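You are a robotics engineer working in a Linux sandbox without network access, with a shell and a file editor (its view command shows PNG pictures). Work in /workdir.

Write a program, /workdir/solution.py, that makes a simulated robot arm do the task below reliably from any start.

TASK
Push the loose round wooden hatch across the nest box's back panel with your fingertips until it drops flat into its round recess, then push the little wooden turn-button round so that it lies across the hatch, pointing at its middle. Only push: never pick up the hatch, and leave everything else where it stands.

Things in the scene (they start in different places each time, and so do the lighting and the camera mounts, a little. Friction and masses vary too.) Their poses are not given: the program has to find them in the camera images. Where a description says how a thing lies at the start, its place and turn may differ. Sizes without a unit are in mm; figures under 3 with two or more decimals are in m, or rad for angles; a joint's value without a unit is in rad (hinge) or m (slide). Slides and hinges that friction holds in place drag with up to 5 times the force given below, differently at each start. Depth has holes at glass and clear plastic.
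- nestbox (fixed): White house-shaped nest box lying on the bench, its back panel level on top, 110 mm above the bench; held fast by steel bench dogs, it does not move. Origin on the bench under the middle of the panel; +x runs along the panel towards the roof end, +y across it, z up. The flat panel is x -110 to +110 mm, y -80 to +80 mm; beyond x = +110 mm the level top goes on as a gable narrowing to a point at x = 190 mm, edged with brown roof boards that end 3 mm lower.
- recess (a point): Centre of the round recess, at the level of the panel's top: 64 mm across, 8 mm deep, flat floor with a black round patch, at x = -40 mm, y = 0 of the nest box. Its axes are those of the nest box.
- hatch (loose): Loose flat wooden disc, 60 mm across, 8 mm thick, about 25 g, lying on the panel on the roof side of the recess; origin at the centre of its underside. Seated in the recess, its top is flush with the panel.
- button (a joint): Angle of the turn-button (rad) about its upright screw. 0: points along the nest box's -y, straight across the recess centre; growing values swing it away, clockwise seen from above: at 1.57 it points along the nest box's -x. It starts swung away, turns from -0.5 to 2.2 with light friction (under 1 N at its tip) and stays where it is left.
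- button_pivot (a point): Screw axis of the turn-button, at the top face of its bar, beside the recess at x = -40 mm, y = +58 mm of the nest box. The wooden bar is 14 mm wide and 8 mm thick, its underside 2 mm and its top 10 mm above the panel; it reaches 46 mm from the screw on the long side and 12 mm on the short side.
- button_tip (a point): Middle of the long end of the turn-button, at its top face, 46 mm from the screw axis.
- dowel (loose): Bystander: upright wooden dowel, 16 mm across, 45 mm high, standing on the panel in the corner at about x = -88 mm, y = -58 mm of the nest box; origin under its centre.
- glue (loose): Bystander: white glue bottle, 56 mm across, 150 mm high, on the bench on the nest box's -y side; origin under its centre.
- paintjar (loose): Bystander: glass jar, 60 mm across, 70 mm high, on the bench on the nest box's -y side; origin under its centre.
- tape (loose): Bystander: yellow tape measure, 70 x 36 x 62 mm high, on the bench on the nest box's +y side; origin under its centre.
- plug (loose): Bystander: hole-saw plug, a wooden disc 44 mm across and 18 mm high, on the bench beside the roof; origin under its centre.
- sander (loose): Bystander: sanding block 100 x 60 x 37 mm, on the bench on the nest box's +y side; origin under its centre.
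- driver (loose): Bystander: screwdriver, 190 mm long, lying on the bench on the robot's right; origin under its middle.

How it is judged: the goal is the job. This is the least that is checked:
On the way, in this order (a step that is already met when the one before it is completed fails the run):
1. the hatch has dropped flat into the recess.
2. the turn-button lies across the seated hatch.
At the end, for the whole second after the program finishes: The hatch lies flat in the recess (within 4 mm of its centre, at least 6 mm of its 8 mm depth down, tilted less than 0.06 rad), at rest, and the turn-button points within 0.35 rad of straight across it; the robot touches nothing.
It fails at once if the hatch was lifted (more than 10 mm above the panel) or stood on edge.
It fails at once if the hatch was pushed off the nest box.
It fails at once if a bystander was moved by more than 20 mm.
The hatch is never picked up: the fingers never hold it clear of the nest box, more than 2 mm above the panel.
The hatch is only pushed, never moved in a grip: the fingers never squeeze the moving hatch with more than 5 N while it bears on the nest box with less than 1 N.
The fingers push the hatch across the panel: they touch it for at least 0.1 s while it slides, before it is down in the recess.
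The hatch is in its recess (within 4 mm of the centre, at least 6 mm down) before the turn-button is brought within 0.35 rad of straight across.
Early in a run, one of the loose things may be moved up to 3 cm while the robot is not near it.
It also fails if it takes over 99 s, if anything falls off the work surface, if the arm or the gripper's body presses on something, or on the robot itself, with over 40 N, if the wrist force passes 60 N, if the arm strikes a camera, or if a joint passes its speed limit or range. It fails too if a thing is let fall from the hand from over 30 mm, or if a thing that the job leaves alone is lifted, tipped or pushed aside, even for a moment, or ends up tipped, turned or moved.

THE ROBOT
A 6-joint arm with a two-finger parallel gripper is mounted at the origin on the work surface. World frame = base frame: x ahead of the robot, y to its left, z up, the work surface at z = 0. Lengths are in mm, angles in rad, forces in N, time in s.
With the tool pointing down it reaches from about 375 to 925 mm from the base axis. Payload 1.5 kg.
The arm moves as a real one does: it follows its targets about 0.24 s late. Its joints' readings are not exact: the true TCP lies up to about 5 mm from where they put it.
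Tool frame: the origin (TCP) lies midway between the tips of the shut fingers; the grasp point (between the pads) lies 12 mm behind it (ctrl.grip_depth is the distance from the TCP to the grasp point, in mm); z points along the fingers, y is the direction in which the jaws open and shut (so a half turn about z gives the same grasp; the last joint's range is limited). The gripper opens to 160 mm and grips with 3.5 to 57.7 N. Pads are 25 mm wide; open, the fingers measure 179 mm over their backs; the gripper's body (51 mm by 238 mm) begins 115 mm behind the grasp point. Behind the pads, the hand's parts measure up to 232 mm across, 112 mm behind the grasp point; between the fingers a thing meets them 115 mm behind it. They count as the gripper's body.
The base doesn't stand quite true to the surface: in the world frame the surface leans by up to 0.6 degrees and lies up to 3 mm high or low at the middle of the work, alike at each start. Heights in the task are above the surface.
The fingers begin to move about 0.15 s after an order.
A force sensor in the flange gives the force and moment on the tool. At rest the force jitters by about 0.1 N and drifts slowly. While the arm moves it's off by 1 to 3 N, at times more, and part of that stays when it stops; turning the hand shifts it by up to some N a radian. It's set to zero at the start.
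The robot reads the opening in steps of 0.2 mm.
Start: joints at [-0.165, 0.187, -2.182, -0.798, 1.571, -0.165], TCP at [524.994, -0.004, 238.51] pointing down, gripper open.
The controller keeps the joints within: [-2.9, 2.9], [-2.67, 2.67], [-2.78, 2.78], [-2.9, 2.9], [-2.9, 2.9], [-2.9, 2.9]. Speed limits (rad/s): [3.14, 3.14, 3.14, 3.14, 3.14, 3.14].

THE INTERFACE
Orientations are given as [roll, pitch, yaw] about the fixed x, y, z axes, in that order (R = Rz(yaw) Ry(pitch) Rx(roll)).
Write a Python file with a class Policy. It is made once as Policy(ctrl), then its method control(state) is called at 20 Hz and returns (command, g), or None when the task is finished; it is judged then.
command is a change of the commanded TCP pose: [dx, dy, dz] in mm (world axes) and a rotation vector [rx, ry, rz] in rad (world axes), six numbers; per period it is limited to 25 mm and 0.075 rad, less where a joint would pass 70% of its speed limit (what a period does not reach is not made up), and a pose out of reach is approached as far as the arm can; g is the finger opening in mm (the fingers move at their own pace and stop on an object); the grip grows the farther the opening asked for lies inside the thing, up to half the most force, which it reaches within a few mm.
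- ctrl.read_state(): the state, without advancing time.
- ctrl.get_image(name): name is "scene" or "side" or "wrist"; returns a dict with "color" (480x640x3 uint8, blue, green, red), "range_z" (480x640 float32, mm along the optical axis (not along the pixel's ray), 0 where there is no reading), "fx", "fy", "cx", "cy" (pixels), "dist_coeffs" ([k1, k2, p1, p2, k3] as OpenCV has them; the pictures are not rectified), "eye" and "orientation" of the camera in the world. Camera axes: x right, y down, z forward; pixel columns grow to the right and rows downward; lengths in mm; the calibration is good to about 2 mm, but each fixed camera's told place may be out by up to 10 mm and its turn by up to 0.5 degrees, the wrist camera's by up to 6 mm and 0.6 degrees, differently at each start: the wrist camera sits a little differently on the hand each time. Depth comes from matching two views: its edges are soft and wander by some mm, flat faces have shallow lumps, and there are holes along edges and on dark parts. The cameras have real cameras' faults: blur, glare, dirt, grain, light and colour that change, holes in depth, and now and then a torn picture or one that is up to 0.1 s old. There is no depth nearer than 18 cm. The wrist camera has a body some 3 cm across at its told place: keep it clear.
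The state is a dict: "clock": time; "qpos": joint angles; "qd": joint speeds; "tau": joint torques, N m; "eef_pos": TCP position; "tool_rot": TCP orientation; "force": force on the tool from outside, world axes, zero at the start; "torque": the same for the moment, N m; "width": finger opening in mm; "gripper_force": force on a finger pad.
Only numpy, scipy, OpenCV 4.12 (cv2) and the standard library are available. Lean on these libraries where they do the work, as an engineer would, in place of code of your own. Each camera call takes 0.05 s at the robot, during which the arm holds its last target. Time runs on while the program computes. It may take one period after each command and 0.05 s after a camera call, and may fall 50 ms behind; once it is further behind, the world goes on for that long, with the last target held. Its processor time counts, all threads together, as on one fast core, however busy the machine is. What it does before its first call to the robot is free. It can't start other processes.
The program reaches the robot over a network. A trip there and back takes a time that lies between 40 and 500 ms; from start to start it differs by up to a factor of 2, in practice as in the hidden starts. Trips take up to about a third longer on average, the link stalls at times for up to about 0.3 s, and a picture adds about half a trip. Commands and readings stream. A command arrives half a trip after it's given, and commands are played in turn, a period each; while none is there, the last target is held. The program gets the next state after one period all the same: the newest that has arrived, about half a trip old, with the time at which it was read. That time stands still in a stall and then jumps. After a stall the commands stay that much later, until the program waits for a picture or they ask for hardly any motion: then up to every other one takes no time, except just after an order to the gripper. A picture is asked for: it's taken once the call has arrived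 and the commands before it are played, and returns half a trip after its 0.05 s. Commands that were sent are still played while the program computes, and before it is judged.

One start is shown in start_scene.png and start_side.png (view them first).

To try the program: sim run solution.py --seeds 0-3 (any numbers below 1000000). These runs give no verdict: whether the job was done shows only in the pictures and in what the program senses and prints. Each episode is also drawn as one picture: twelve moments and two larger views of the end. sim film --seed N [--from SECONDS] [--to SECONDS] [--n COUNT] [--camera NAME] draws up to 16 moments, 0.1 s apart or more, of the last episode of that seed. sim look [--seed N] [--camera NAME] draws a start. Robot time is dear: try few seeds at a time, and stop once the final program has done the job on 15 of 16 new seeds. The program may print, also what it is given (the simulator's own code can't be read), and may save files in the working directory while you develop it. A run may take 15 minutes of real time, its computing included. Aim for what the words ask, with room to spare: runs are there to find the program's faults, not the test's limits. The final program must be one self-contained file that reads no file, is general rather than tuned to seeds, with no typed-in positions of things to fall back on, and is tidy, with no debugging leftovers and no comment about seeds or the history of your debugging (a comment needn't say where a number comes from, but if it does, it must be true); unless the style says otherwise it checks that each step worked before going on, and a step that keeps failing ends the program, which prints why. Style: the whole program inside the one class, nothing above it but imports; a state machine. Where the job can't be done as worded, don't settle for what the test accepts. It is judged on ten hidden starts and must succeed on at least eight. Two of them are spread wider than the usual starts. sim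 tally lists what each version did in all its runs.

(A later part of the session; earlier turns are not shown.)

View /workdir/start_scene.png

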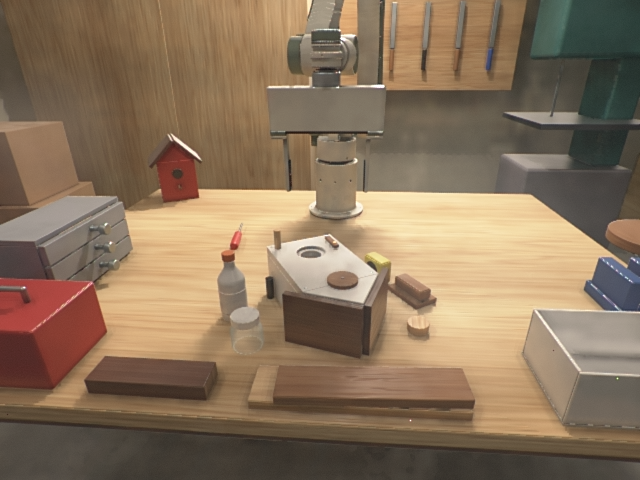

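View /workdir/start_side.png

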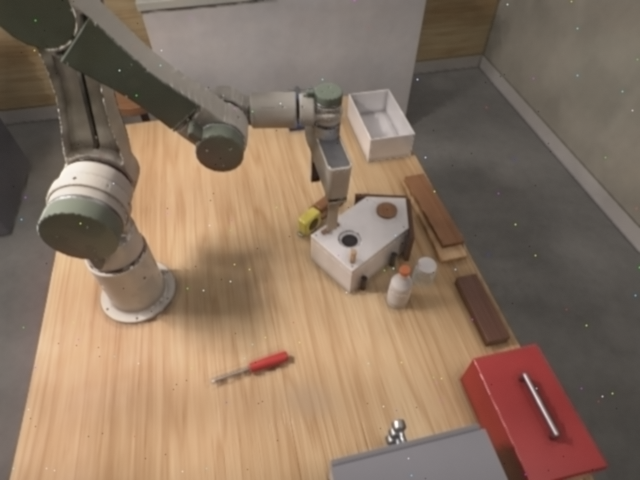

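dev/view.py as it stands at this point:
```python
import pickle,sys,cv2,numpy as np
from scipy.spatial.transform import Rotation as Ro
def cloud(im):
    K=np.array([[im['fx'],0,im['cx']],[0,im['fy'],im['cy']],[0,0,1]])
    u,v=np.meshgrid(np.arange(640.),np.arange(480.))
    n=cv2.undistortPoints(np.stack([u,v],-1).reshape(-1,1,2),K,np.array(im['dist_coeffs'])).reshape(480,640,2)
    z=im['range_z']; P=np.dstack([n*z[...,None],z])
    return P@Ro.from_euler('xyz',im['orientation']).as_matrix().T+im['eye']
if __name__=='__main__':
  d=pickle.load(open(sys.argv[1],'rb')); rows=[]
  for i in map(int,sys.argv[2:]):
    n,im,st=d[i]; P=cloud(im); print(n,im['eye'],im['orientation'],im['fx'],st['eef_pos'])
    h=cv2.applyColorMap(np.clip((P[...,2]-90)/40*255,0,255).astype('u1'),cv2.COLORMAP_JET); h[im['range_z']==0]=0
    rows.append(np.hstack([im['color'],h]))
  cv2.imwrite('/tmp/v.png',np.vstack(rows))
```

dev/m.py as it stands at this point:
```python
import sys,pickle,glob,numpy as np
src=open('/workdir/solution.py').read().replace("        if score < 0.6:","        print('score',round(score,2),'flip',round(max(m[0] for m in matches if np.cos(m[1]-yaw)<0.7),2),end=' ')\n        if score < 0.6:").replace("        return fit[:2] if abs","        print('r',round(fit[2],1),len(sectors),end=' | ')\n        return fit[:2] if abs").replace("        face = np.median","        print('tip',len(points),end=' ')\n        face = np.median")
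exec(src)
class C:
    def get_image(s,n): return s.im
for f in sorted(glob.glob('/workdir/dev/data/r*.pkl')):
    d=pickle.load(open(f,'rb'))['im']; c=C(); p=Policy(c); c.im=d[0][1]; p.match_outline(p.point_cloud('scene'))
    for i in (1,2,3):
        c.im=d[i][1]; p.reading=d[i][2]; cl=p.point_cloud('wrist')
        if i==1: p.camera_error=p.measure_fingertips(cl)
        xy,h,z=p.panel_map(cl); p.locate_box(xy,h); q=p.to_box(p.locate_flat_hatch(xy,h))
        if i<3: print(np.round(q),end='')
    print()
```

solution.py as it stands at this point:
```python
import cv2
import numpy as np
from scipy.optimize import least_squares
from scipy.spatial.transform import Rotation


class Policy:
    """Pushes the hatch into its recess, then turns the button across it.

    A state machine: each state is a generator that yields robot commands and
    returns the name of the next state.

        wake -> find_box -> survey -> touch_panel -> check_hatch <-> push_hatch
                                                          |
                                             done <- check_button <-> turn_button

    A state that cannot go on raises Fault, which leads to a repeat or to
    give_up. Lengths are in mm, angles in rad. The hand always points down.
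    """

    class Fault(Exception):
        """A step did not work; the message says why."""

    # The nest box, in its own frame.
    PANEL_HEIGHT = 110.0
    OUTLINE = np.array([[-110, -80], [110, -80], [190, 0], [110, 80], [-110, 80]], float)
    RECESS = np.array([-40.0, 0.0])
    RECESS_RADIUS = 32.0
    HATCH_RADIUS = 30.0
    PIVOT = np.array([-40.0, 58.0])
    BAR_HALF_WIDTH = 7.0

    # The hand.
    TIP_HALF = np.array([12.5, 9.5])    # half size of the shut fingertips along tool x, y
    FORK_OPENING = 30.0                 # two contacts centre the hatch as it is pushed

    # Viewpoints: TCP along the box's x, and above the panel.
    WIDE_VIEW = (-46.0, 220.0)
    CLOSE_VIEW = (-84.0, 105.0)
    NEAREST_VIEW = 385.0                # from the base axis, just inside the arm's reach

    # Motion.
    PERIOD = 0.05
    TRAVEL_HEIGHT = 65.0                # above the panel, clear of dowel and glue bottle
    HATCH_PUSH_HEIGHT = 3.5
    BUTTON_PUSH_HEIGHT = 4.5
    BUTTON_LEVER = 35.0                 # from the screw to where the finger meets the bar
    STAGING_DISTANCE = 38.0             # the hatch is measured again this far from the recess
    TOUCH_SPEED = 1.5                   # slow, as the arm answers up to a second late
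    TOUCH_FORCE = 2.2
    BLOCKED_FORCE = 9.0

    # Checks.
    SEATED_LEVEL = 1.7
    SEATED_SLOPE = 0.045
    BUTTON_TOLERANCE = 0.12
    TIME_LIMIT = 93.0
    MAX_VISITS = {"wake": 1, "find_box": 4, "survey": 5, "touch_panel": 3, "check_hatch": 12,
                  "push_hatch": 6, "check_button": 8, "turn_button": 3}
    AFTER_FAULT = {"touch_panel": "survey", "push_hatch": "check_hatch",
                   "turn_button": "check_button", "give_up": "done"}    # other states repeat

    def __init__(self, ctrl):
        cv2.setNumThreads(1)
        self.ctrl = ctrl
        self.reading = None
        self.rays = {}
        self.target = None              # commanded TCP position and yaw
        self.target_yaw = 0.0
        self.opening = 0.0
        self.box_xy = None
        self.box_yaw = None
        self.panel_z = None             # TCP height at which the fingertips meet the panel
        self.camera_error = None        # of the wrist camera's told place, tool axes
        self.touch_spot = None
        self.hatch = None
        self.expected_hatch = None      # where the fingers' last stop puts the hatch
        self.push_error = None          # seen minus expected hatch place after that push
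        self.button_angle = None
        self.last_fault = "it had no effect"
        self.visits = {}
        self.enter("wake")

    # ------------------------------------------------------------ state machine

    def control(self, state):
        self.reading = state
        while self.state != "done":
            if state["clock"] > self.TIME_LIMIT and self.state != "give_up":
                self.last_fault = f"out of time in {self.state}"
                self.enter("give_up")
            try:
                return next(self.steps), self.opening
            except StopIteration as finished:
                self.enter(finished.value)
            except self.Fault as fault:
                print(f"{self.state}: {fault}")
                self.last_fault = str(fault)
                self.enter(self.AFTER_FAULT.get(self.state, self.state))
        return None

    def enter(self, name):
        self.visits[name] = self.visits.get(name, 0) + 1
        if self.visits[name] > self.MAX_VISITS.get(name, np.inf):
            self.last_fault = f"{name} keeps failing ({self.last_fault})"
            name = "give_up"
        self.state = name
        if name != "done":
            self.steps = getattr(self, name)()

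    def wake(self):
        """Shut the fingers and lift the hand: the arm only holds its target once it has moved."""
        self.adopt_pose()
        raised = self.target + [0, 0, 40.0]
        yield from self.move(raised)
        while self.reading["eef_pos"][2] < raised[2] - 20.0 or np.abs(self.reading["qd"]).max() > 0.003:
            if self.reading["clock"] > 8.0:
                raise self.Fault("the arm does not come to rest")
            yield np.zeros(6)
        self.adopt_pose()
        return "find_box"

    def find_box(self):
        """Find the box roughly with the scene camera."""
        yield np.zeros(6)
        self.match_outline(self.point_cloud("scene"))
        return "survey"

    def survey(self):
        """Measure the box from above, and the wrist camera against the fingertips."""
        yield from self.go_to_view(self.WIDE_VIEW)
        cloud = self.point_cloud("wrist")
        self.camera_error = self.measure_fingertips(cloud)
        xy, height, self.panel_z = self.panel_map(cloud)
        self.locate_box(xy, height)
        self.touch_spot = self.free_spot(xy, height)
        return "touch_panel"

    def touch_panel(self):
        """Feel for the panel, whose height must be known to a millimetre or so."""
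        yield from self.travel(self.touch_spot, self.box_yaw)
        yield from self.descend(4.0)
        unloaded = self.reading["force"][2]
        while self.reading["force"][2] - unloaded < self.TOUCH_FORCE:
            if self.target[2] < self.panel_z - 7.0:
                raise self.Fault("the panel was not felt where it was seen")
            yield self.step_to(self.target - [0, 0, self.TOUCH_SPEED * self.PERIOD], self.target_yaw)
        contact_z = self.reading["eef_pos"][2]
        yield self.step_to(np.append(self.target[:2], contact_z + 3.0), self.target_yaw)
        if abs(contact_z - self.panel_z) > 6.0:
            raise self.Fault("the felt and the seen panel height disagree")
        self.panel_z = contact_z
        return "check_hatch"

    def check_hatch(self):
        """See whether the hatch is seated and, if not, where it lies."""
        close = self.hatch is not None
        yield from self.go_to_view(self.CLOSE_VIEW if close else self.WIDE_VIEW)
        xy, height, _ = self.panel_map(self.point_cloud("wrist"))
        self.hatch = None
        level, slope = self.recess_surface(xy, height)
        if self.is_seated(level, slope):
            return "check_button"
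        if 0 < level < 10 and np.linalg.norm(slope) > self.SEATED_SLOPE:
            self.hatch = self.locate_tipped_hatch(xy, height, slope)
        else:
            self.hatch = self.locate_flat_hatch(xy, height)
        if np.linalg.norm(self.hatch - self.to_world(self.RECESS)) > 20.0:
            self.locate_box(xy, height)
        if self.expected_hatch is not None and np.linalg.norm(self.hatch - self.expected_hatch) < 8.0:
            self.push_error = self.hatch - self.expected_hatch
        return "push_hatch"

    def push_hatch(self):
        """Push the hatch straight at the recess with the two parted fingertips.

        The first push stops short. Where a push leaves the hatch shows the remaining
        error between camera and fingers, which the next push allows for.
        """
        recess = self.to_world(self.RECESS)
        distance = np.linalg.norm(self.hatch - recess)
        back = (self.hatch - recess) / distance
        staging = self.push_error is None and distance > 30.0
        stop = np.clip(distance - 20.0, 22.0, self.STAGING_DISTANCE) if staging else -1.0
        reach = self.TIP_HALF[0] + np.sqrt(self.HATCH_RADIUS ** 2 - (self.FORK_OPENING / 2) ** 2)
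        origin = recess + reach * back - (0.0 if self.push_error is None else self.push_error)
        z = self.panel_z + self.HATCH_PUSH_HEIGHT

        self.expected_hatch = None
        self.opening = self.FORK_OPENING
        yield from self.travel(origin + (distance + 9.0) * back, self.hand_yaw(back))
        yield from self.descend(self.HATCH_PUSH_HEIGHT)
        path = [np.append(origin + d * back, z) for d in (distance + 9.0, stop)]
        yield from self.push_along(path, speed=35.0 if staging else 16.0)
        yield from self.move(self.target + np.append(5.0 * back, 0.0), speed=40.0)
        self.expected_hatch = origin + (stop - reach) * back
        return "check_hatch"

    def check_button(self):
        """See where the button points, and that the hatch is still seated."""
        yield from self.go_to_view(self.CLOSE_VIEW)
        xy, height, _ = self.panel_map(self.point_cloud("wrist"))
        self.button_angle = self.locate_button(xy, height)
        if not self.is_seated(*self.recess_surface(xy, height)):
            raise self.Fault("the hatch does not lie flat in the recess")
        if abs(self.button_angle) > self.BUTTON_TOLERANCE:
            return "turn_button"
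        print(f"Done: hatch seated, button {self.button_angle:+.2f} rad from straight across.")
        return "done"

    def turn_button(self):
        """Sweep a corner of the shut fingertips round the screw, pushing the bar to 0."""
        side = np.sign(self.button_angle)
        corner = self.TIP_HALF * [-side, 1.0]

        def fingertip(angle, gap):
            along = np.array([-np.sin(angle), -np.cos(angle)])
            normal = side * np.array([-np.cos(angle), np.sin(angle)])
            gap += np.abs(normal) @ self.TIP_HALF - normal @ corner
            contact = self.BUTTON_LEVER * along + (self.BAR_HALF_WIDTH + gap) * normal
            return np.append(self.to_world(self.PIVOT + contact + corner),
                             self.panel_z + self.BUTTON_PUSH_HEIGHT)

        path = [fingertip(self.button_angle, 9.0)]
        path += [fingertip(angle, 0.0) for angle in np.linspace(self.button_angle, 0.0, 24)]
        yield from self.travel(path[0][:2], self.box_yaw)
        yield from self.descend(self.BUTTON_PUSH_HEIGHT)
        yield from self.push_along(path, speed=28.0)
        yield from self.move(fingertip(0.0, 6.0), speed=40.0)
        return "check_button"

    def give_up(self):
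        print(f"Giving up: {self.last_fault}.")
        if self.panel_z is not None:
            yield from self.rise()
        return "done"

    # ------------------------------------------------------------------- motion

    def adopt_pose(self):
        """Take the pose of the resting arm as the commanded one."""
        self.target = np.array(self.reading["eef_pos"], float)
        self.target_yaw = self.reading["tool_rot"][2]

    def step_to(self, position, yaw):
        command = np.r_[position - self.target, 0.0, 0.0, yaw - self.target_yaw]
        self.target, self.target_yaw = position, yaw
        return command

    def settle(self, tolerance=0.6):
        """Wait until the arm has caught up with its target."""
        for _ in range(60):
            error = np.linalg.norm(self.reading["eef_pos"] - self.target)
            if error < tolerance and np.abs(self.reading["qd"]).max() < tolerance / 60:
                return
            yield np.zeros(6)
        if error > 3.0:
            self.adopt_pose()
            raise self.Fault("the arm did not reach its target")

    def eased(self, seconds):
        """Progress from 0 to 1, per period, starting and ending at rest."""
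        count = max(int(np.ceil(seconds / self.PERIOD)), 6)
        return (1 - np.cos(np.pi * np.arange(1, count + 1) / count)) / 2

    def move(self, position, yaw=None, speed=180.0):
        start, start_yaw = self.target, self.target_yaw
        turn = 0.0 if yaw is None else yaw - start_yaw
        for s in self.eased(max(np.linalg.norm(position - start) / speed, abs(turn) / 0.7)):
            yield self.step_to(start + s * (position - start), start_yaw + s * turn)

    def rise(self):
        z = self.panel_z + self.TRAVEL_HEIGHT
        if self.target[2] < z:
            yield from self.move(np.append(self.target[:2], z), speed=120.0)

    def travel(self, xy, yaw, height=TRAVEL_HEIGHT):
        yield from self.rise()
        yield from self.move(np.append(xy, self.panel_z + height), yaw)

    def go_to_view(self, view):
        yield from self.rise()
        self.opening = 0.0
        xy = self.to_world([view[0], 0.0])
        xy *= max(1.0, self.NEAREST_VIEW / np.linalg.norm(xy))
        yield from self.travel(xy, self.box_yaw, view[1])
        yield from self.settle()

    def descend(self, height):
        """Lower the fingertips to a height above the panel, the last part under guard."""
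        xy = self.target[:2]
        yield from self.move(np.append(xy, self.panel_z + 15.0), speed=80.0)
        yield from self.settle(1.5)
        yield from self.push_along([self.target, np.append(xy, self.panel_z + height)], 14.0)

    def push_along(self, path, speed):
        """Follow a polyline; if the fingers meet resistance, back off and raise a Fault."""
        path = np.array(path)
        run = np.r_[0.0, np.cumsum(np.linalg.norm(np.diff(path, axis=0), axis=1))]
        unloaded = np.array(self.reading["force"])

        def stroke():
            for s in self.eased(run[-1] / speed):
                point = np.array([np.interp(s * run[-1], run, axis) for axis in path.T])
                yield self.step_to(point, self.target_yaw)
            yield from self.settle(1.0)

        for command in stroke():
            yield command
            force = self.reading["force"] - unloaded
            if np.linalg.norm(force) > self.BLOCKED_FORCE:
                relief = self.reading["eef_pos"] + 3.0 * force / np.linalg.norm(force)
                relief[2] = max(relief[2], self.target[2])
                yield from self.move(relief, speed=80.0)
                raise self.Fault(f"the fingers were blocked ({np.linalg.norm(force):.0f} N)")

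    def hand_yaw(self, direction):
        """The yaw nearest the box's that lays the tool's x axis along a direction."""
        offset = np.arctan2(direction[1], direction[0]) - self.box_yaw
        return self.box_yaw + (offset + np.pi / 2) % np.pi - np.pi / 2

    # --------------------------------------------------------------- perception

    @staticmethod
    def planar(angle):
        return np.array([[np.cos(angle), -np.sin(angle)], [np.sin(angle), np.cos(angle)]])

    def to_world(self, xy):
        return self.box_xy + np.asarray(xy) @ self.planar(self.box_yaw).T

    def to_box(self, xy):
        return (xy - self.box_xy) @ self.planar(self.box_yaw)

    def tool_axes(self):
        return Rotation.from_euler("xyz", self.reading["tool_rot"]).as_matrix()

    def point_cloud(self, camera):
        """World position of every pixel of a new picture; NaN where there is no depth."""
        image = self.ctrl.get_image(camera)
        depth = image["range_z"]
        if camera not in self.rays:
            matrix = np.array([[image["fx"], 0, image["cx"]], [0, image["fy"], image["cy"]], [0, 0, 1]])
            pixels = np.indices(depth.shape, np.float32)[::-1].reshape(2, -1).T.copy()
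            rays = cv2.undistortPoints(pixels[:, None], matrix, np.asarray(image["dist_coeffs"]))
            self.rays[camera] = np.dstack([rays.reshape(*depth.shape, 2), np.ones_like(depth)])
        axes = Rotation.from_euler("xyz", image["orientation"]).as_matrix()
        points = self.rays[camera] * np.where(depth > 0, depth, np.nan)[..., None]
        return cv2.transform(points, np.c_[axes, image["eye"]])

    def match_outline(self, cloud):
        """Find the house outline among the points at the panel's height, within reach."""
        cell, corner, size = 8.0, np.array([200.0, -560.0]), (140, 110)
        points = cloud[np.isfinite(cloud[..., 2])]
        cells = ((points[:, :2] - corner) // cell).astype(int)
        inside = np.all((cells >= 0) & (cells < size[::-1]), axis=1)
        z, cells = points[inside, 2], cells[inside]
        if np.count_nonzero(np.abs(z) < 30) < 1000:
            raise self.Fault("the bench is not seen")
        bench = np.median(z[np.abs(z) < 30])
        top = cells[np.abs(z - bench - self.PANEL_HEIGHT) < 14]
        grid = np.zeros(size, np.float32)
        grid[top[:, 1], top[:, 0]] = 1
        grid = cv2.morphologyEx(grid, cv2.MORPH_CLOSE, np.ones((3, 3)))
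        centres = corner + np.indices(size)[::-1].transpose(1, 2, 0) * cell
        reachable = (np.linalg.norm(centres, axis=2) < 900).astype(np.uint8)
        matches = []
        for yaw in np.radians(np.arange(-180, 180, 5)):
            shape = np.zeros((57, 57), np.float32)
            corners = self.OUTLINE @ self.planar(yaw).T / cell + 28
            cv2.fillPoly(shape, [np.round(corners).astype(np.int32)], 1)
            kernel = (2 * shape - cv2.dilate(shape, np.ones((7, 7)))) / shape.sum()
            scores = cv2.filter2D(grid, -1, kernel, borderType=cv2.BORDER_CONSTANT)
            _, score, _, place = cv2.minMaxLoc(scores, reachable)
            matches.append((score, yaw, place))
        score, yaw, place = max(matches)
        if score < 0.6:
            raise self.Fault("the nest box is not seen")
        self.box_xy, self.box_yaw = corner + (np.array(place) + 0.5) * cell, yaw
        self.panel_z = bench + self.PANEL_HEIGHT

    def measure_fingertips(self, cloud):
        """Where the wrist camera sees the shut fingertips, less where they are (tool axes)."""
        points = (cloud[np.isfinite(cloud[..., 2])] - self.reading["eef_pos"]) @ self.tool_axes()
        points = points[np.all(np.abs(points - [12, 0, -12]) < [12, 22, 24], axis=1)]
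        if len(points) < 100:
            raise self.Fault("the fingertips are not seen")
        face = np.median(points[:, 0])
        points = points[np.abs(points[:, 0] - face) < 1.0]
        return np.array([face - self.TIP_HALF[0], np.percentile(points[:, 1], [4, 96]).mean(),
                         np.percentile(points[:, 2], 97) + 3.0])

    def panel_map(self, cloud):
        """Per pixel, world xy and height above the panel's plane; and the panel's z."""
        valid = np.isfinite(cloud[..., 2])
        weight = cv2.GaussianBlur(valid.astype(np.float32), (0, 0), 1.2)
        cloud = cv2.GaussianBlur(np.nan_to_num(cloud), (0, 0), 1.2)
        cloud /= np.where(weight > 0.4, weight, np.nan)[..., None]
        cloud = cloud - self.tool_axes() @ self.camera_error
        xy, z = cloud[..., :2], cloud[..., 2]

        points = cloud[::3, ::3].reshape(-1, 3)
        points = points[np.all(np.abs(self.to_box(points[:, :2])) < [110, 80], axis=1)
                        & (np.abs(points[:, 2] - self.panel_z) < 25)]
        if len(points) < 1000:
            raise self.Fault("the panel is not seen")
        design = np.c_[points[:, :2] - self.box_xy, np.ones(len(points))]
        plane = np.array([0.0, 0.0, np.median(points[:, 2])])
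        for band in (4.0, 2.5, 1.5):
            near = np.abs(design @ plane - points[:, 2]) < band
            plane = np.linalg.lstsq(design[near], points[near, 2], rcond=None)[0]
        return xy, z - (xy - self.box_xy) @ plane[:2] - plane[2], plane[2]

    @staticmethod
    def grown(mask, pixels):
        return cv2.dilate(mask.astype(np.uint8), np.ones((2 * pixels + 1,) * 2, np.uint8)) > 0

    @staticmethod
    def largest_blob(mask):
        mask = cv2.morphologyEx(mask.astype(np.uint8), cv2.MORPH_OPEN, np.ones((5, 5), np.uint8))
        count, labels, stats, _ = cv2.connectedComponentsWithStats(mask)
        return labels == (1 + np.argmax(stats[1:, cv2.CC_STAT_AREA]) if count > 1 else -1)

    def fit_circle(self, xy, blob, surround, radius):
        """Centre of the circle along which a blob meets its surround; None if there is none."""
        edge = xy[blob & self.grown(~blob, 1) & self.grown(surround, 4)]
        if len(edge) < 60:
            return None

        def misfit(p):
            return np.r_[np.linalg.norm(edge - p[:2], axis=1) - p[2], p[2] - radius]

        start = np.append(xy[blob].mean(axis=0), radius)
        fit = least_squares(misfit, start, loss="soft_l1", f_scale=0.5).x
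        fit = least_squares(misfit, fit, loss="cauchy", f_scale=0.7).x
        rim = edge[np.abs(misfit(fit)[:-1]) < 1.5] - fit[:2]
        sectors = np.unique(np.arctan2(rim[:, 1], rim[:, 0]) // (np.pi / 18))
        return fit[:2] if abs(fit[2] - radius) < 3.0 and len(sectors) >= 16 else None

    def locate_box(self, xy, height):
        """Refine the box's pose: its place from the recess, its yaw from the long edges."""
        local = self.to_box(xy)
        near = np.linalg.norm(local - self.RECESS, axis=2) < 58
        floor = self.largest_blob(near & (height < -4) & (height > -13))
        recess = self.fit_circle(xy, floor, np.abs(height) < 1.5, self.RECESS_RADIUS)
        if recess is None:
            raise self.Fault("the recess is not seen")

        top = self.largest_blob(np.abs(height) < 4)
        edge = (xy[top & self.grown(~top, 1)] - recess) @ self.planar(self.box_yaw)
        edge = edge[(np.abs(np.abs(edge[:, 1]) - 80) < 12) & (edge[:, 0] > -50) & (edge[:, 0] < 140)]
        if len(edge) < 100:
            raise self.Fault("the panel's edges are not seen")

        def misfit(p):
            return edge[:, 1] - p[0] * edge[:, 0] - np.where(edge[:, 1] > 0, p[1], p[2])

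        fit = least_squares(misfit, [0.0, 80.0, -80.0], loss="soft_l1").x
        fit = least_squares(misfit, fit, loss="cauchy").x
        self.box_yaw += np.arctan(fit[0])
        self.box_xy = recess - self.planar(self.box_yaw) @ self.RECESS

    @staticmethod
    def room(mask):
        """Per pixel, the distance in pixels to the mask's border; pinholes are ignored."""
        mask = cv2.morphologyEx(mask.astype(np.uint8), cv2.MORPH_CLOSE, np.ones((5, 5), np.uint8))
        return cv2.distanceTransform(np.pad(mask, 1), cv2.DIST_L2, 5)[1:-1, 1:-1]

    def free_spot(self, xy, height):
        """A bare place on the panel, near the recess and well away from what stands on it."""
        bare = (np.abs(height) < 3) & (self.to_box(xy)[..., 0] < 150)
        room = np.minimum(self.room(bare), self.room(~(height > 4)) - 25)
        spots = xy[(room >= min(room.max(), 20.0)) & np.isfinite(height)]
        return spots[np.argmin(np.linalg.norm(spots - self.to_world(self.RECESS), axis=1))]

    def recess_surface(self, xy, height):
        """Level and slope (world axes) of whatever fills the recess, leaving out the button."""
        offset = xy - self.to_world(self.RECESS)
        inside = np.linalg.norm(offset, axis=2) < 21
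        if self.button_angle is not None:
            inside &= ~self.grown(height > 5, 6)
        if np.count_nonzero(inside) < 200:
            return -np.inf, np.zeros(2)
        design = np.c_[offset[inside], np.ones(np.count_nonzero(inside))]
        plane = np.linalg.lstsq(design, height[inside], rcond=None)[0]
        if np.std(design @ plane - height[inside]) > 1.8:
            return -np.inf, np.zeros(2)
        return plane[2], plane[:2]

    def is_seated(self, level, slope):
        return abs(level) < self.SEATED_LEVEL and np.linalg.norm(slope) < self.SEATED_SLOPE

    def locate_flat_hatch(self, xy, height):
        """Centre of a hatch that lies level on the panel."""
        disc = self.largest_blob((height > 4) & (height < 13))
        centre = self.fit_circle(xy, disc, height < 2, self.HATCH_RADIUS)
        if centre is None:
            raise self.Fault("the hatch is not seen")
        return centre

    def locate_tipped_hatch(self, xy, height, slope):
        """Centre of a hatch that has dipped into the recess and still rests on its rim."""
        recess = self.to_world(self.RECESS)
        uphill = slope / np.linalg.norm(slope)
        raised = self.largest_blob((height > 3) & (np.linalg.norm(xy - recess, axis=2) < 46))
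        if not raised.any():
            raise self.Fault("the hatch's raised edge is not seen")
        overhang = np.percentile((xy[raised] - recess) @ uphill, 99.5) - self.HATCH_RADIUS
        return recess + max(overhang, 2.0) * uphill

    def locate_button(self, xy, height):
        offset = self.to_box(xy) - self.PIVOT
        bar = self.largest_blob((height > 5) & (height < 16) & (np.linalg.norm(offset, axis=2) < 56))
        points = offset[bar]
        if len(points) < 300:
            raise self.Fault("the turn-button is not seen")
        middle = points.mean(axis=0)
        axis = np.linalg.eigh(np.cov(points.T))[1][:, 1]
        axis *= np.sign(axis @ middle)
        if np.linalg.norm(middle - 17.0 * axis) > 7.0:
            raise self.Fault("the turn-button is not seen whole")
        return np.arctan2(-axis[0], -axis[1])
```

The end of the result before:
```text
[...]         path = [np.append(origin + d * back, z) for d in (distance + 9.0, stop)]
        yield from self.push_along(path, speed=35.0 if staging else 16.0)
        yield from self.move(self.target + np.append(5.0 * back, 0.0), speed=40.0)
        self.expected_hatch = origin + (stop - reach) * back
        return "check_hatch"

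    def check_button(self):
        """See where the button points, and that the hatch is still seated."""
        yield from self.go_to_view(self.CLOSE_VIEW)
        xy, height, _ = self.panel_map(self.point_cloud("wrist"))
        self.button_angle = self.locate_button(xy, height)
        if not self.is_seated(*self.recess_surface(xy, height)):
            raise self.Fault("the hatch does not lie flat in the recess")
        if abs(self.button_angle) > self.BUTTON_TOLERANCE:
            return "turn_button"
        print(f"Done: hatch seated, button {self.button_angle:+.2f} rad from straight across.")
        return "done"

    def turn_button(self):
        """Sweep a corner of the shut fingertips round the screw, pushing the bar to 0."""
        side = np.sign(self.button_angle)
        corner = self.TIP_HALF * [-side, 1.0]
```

```bash
cd /workdir; cat > dev/g.py <<'E'
import sys,pickle,glob,numpy as np,cv2
sys.path.insert(0,'/workdir/dev'); from view import cloud
out=[]
for f in sorted(glob.glob('/workdir/dev/data/r*.pkl')):
    d=pickle.load(open(f,'rb'))['im']; P=cloud(d[0][1])[d[0][1]['range_z']>0]; b=d[2][4]
    c,s=np.cos(b['box_yaw']),np.sin(b['box_yaw']); L=(P[:,:2]-b['box_xy'])@np.array([[c,-s],[s,c]])
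    m=(np.abs(L)<260).all(1); bench=np.median(P[m&(np.abs(P[:,2])<30),2]); h=P[:,2]-bench-110
    allb=np.median(P[(P[:,0]>200)&(P[:,0]<1080)&(np.abs(P[:,1])<560)&(np.abs(P[:,2])<30),2]); print(f,round(bench,1),round(allb,1),np.median(P[(np.abs(L)<70).all(1)&(P[:,2]>80),2]))
    m&=np.abs(h)<20; im=np.zeros((520,520,3),'u1'); col=cv2.applyColorMap(((h[m]+20)/40*255).astype('u1')[:,None],cv2.COLORMAP_JET)[:,0]
    for q,k in zip(L[m],col): cv2.circle(im,(int(q[0]+260),int(q[1]+260)),1,k.tolist(),-1)
    cv2.polylines(im,[np.array([[-110,-80],[110,-80],[190,0],[110,80],[-110,80]])+260],True,(255,255,255)); out.append(im[100:420])
cv2.imwrite('/tmp/v.png',np.vstack([np.hstack(out[i:i+3]) for i in (0,3,6)]))
E
python3 dev/g.py
```

View /tmp/v.png

```text
/workdir/dev/data/r1.pkl 11.8 12.1 394.27312044162966
/workdir/dev/data/r2.pkl 11.1 10.6 456.9580746978098
/workdir/dev/data/r3.pkl -0.8 -2.0 107.709830724993
/workdir/dev/data/r4.pkl -1.2 -0.8 440.82391585963785
/workdir/dev/data/r5.pkl 1.3 -0.0 109.87702038865547
/workdir/dev/data/r6.pkl 7.4 7.8 118.14765123638222
/workdir/dev/data/r7.pkl 4.6 4.7 449.07780536261765
/workdir/dev/data/r8.pkl 6.4 5.8 116.59378494719797
/workdir/dev/data/r9.pkl -0.8 -0.8 113.39934312159397
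```

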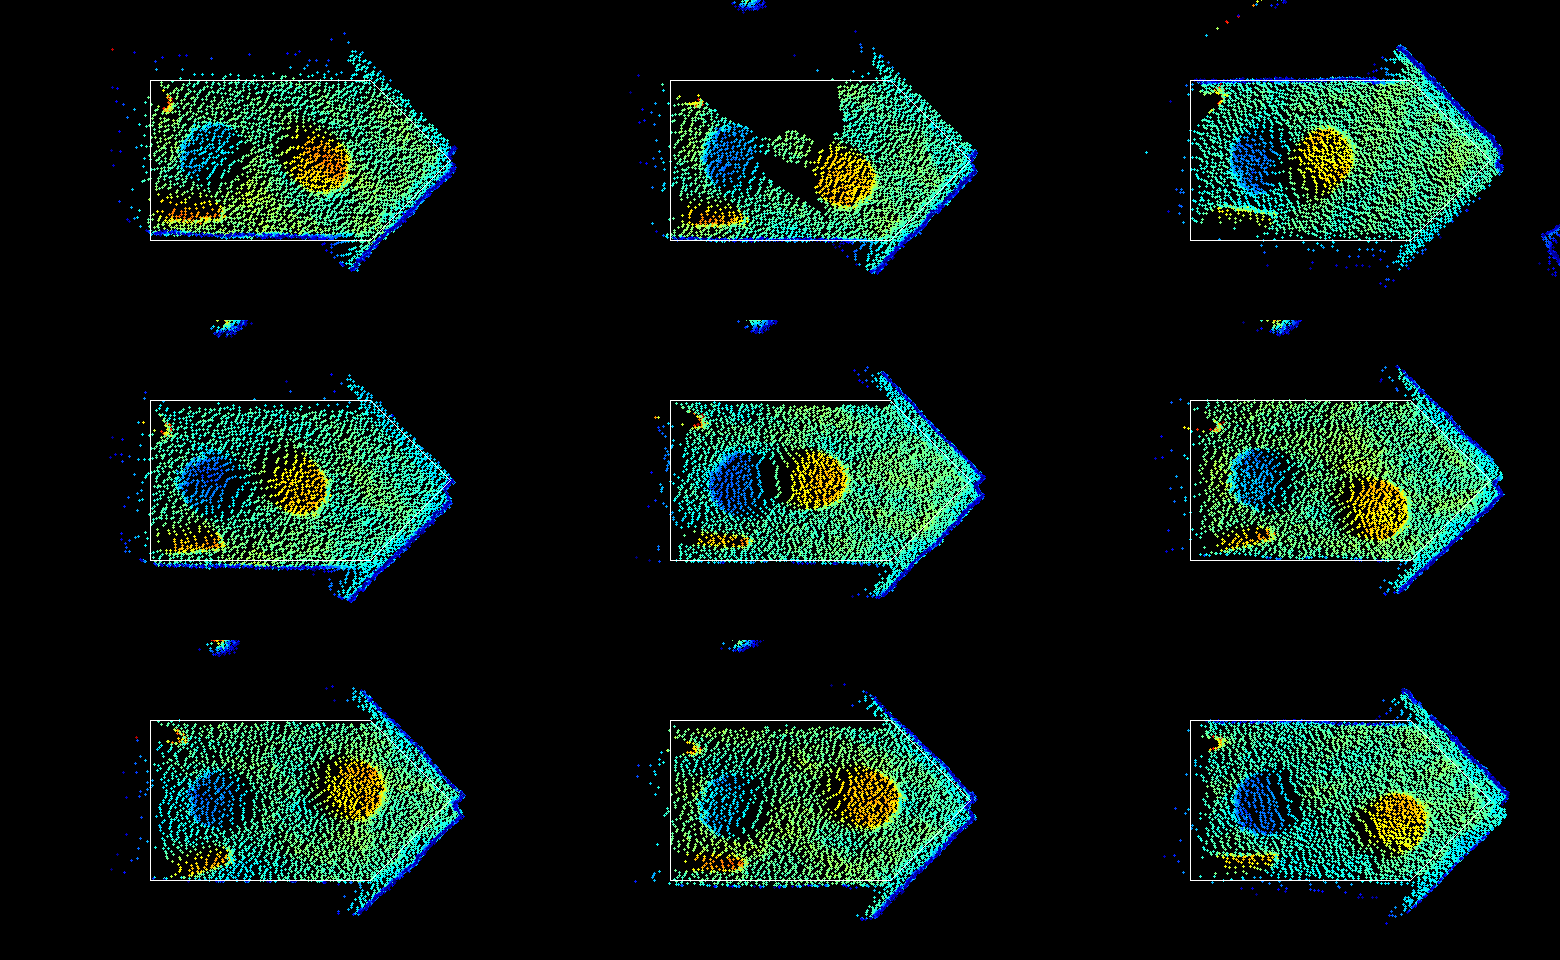

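```bash
cd /workdir; python3 - <<'E'
import pickle,cv2,numpy as np,glob
im=pickle.load(open('dev/data/r2.pkl','rb'))['im'][0][1]
c=im['color'].copy(); d=c.copy(); d[im['range_z']==0]=(255,0,255)
top=np.hstack([cv2.resize(x[180:420,160:480],None,fx=2.5,fy=2.5) for x in (c,d)])
o=[]
for f in sorted(glob.glob('dev/data/r*.pkl'))[1:]:
    im=pickle.load(open(f,'rb'))['im'][3][1]; d=im['color'].copy(); d[im['range_z']==0]=(255,0,255); o.append(d[:330,120:520])
cv2.imwrite('/tmp/v.png',np.vstack([top,np.hstack(o[:4]),np.hstack(o[4:8])]))
E
```

View /tmp/v.png

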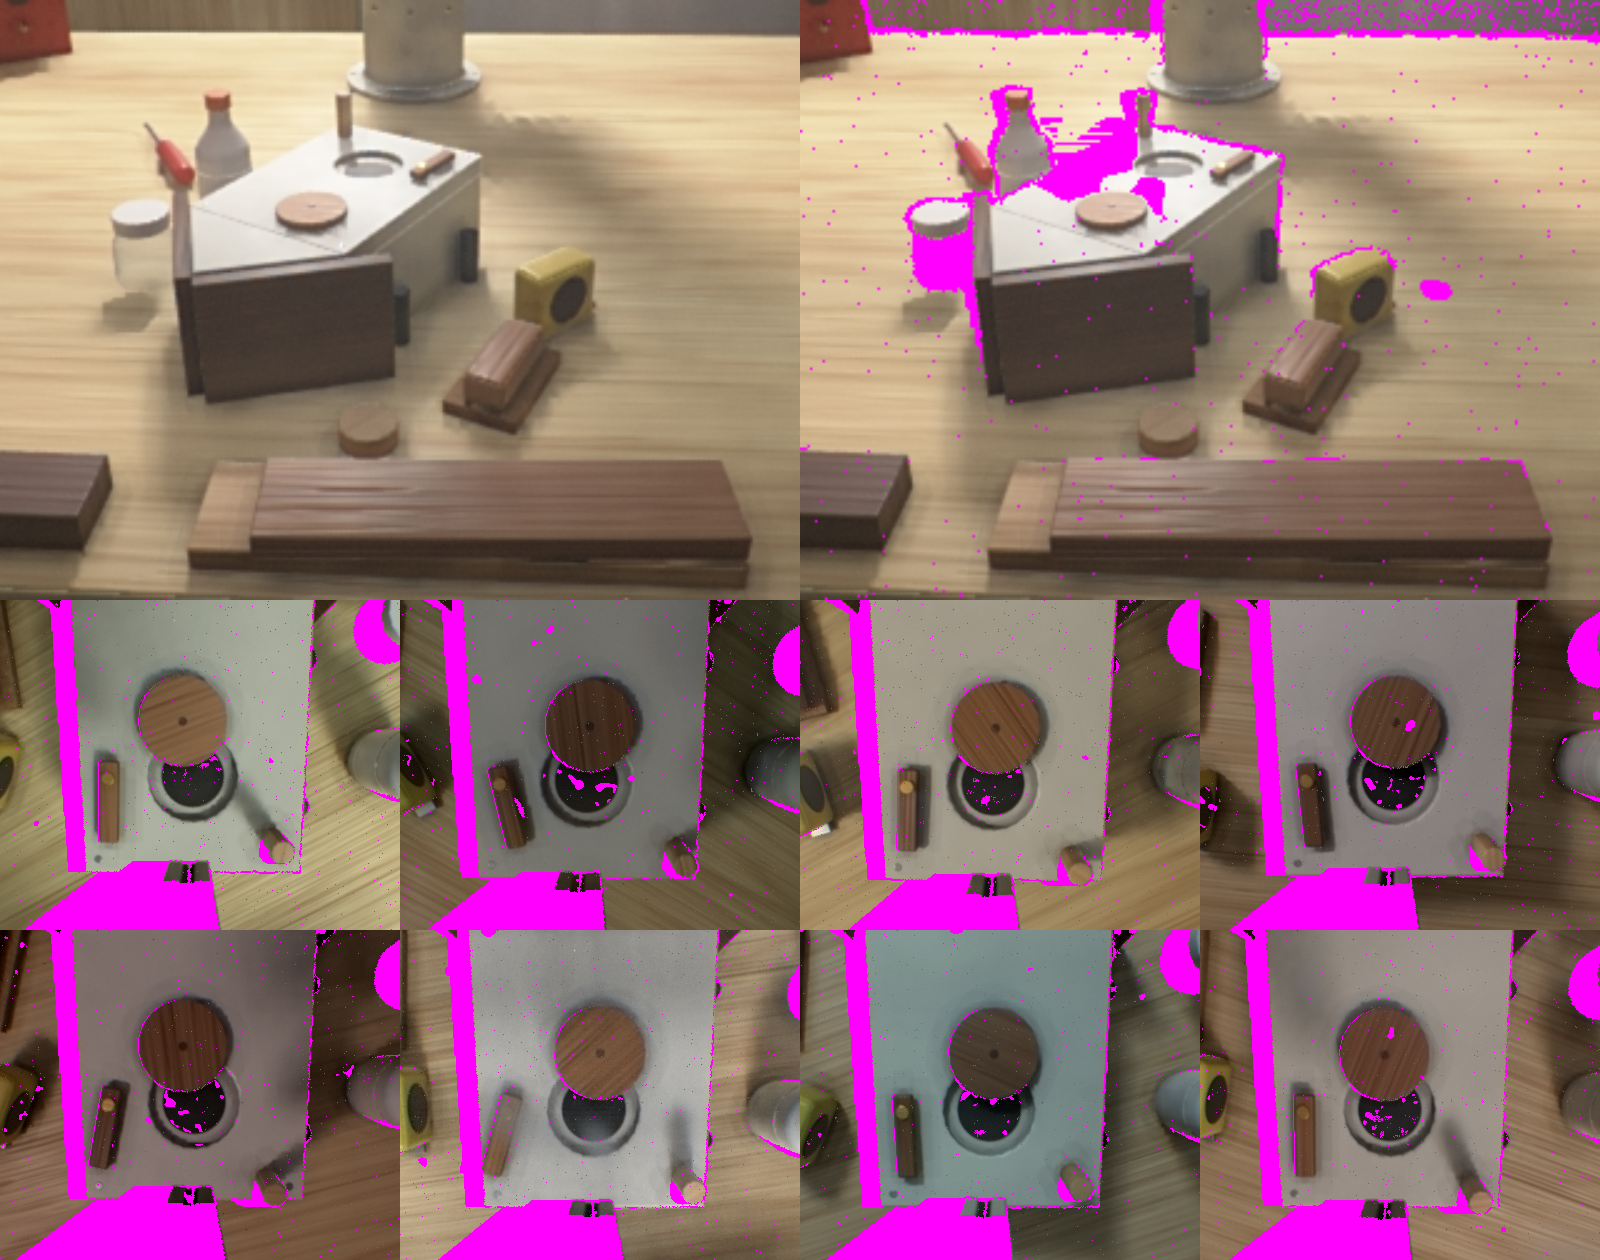

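```bash
cd /workdir; python3 - <<'E'
import pickle,cv2,numpy as np,glob
im=pickle.load(open('dev/data/r2.pkl','rb'))['im'][0][1]
c=im['color'][225:275,250:330].astype(int); h=im['range_z'][225:275,250:330]==0
for nm,g in(('min',c.min(2)),('mean',c.mean(2))):
  print(nm,[(t,round(h[(g>=t)&(g<t+5)].mean(),2)) for t in range(205,256,5) if ((g>=t)&(g<t+5)).any()])
E
for s in $(seq 100 147); do sim look --seed $s --camera wrist; done | awk '{print $2}' > /tmp/l.txt; python3 - <<'E'
import cv2,numpy as np
ims=[cv2.imread(f.strip()) for f in open('/tmp/l.txt')]
print([int(np.percentile(i.mean(2),97)) for i in ims])
t=[cv2.resize(i,(240,180),interpolation=cv2.INTER_AREA) for i in ims]
cv2.imwrite('/tmp/v.png',np.vstack([np.hstack(t[i:i+8]) for i in range(0,48,8)]))
E
```

View /tmp/v.png

```text
min [(205, np.float64(0.43)), (210, np.float64(0.27)), (215, np.float64(0.06)), (220, np.float64(0.09)), (225, np.float64(0.23)), (230, np.float64(0.4)), (235, np.float64(0.53)), (240, np.float64(0.56)), (245, np.float64(0.75))]
mean [(205, np.float64(0.17)), (210, np.float64(0.12)), (215, np.float64(0.09)), (220, np.float64(0.27)), (225, np.float64(0.37)), (230, np.float64(0.22)), (235, np.float64(0.4)), (240, np.float64(0.57)), (245, np.float64(0.63))]
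[152, 136, 130, 191, 134, 203, 135, 148, 125, 116, 166, 166, 112, 141, 140, 175, 157, 121, 159, 143, 251, 163, 121, 167, 149, 159, 180, 118, 158, 123, 121, 125, 178, 104, 232, 147, 202, 128, 149, 124, 128, 188, 113, 247, 132, 133, 137, 205]
```

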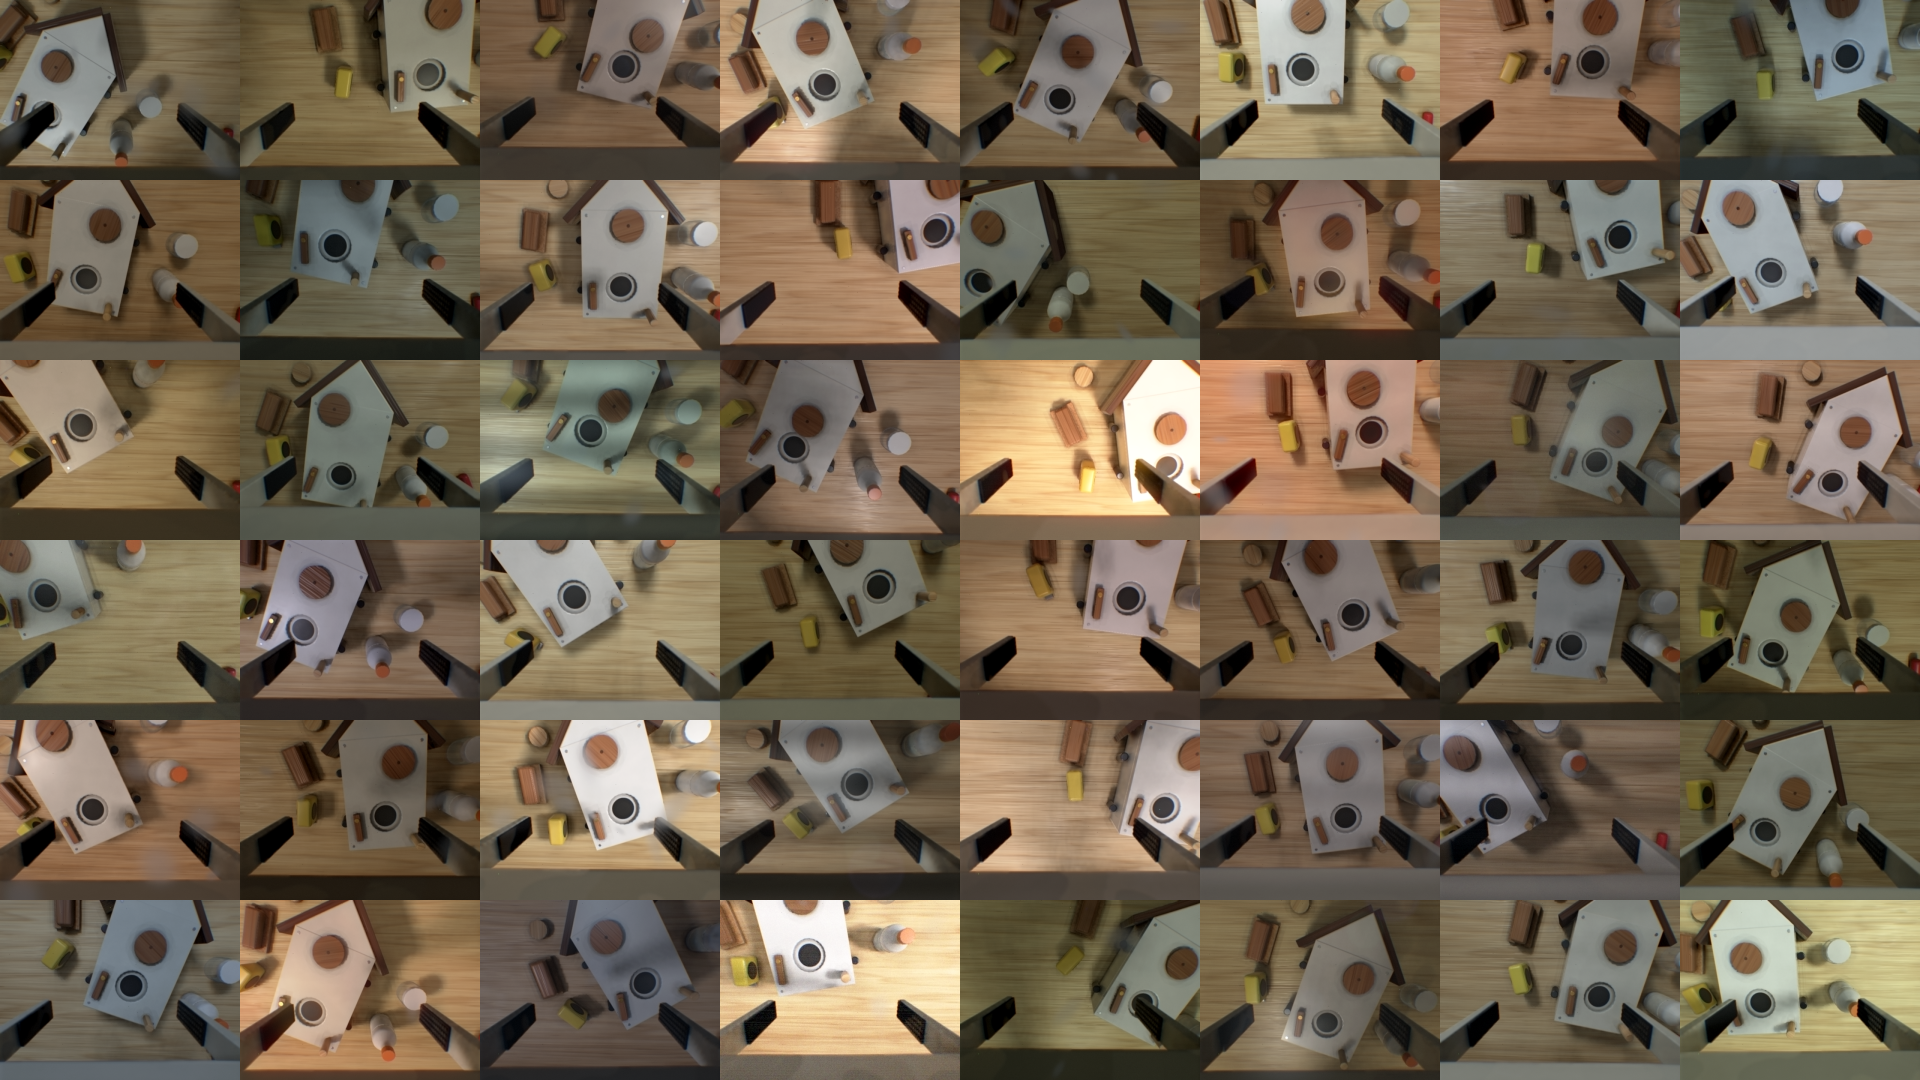

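```bash
cd /workdir; python3 - <<'E'
s=open('solution.py').read()
def rep(a,b):
    global s
    assert s.count(a)==1,a
    s=s.replace(a,b)
rep('''    OUTLINE = np.array([[-110, -80], [110, -80], [190, 0], [110, 80], [-110, 80]], float)
''','''    OUTLINE = np.array([[-110, -80], [80, -80], [92, -112], [204, 0],       # with the eaves
                        [92, 112], [80, 80], [-110, 80]], float)
''')
rep('''        """Find the box roughly with the scene camera."""
        yield np.zeros(6)
        self.match_outline(self.point_cloud("scene"))
''','''        """Find the box roughly; each fixed camera fills what the other cannot see."""
        yield np.zeros(6)
        self.match_outline([self.point_cloud(camera) for camera in ("scene", "side")])
''')
a=s.index("    def match_outline"); b=s.index("        centres = corner")
s=s[:a]+'''    def match_outline(self, clouds):
        """Find the house outline among the points at the panel's height, within reach."""
        cell, corner, size = 8.0, np.array([200.0, -560.0]), (140, 110)
        top, low = np.zeros((2, *size), np.float32)
        benches = []
        for cloud in clouds:
            points = cloud[np.isfinite(cloud[..., 2])]
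            cells = ((points[:, :2] - corner) // cell).astype(int)
            inside = np.all((cells >= 0) & (cells < size[::-1]), axis=1)
            z, (columns, rows) = points[inside, 2], cells[inside].T
            on_bench = np.abs(z) < 30
            if np.count_nonzero(on_bench) > 1000:
                benches.append(np.median(z[on_bench]))
                on_top = np.abs(z - benches[-1] - self.PANEL_HEIGHT) < 14
                top[rows[on_top], columns[on_top]] = 1
                low[rows[on_bench], columns[on_bench]] = 1
        if not benches:
            raise self.Fault("the bench is not seen")
        grid = np.where(top > 0, top, -low)
'''+s[b:]
rep("self.panel_z = bench + self","self.panel_z = np.mean(benches) + self")
rep("if score < 0.6:","if score < 0.5:")
open('solution.py','w').write(s)
E
sed -i "s/0\.6:/0.5:/g; s/p.match_outline(p.point_cloud('scene'))/p.match_outline([p.point_cloud('scene')]); print(np.round(p.box_xy-d[2][4]['box_xy']),round(p.box_yaw-d[2][4]['box_yaw'],2),end=' ')/" dev/m.py; python3 dev/m.py | cut -c1-70;  cat solution.py dev/wrap.txt > dev/dbg.py; sim run dev/dbg.py --seeds 120; sim run dev/dbg.py --seeds 143
```

```text
score 1.2 flip 1.01 [-1. -1.] 0.06 tip 687 r 30.8 32 | r 29.2 31 | [66
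score 1.09 flip 0.88 [1. 5.] 0.07 tip 753 r 31.1 36 | r 29.4 36 | [70.
score 1.16 flip 0.98 [6. 7.] -0.01 tip 689 r 31.2 36 | r 29.1 36 | [23
score 1.26 flip 1.02 [ 0. 11.] 0.07 tip 777 r 31.3 36 | r 29.1 36 | [4
score 1.17 flip 0.96 [9. 6.] -0.0 tip 593 r 30.8 36 | r 29.1 36 | [36.
score 1.2 flip 0.98 [10. -2.] 0.01 tip 588 r 31.3 36 | r 29.2 36 | [79
score 1.19 flip 0.97 [12.  1.] -0.02 tip 552 r 31.3 36 | r 29.3 36 | [
score 1.15 flip 0.96 [ 1. 13.] -0.01 tip 619 r 31.3 36 | r 29.2 36 | [
score 1.2 flip 0.98 [8. 1.] 0.02 tip 688 r 31.1 36 | r 29.2 36 | [92. 
seed 120: ran (54.06 s, 0.78 s of it while the program computed)
  peaks (forces smoothed over 0.04 s; joint_speed as a share of its limit): {'wrist_N': 18.78, 'joint_speed': 0.25}
  printed:
    1.7 wake 
    1.8 find_box [ 516. -180.] 0.175 105.817825
    6.4 survey [ 516.96 -185.52] 0.169 113.77 [ 1.75 -3.06  0.58] [-32.17 -50.82]
    15.3 touch_panel 113.39525820023123
    18.1 check_hatch [ 517.11 -185.  ] 0.17 [39.74 -4.75] None [-inf   0.   0.]
    25.8 push_hatch 
    28.3 check_hatch [ 516.45 -186.29] 0.169 [ 0.95 -1.76] [ 2.23 -0.29] [-inf   0.   0.]
    37.6 push_hatch 
    40.0 check_hatch [ 516.45 -186.29] 0.169 None [ 2.23 -0.29] [ 0.03 -0.4   0.3 ]
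    41.0 check_button 1.576 [-0.01 -0.01  0.02]
    49.4 turn_button 
    Done: hatch seated, button -0.03 rad from straight across.
    51.7 check_button -0.03 [ 0.01 -0.07 -0.2 ]
    {'wake': 2.3, 'find_box': 0.5, 'survey': 1.6, 'touch_panel': 4.0, 'check_hatch': 19.4, 'push_hatch': 2.4, 'check_button': 3.9, 'turn_button': 3.8, 'done': 0.5}
    /workdir/dev/data/r10.pkl
seed 120 drawn, picture: /workdir/pics/film_11_120.png
1 run
seed 143: ran (50.32 s, 0.49 s of it while the program computed)
  peaks (forces smoothed over 0.04 s; joint_speed as a share of its limit): {'wrist_N': 15.28, 'joint_speed': 0.21}
  printed:
    1.6 wake 
    1.6 find_box [628.  68.] 0.175 107.758514
    5.0 survey [621.43  63.64] 0.177 113.882 [-0.39 -0.48  3.15] [13.55 44.29]
    13.0 touch_panel 114.47677886933515
    15.8 check_hatch [621.7   64.06] 0.179 [62.91 -9.54] None [-inf   0.   0.]
    23.9 push_hatch 
    26.3 check_hatch [623.1   63.17] 0.173 [-2.3 -3.7] [ 1.28 -1.09] [-inf   0.   0.]
    34.7 push_hatch 
    37.0 check_hatch [623.1   63.17] 0.173 None [ 1.28 -1.09] [ 0.04  0.14 -0.1 ]
    38.0 check_button 1.676 [ 0.04 -0.18  0.2 ]
    45.9 turn_button 
    Done: hatch seated, button +0.02 rad from straight across.
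    48.0 check_button 0.02 [ 0.04 -0.44  0.26]
    {'wake': 2.3, 'find_box': 0.6, 'survey': 2.4, 'touch_panel': 3.8, 'check_hatch': 16.2, 'push_hatch': 2.3, 'check_button': 2.0, 'turn_button': 2.6, 'done': 0.4}
    /workdir/dev/data/r11.pkl
seed 143 drawn, picture: /workdir/pics/film_12_143.png
1 run
```

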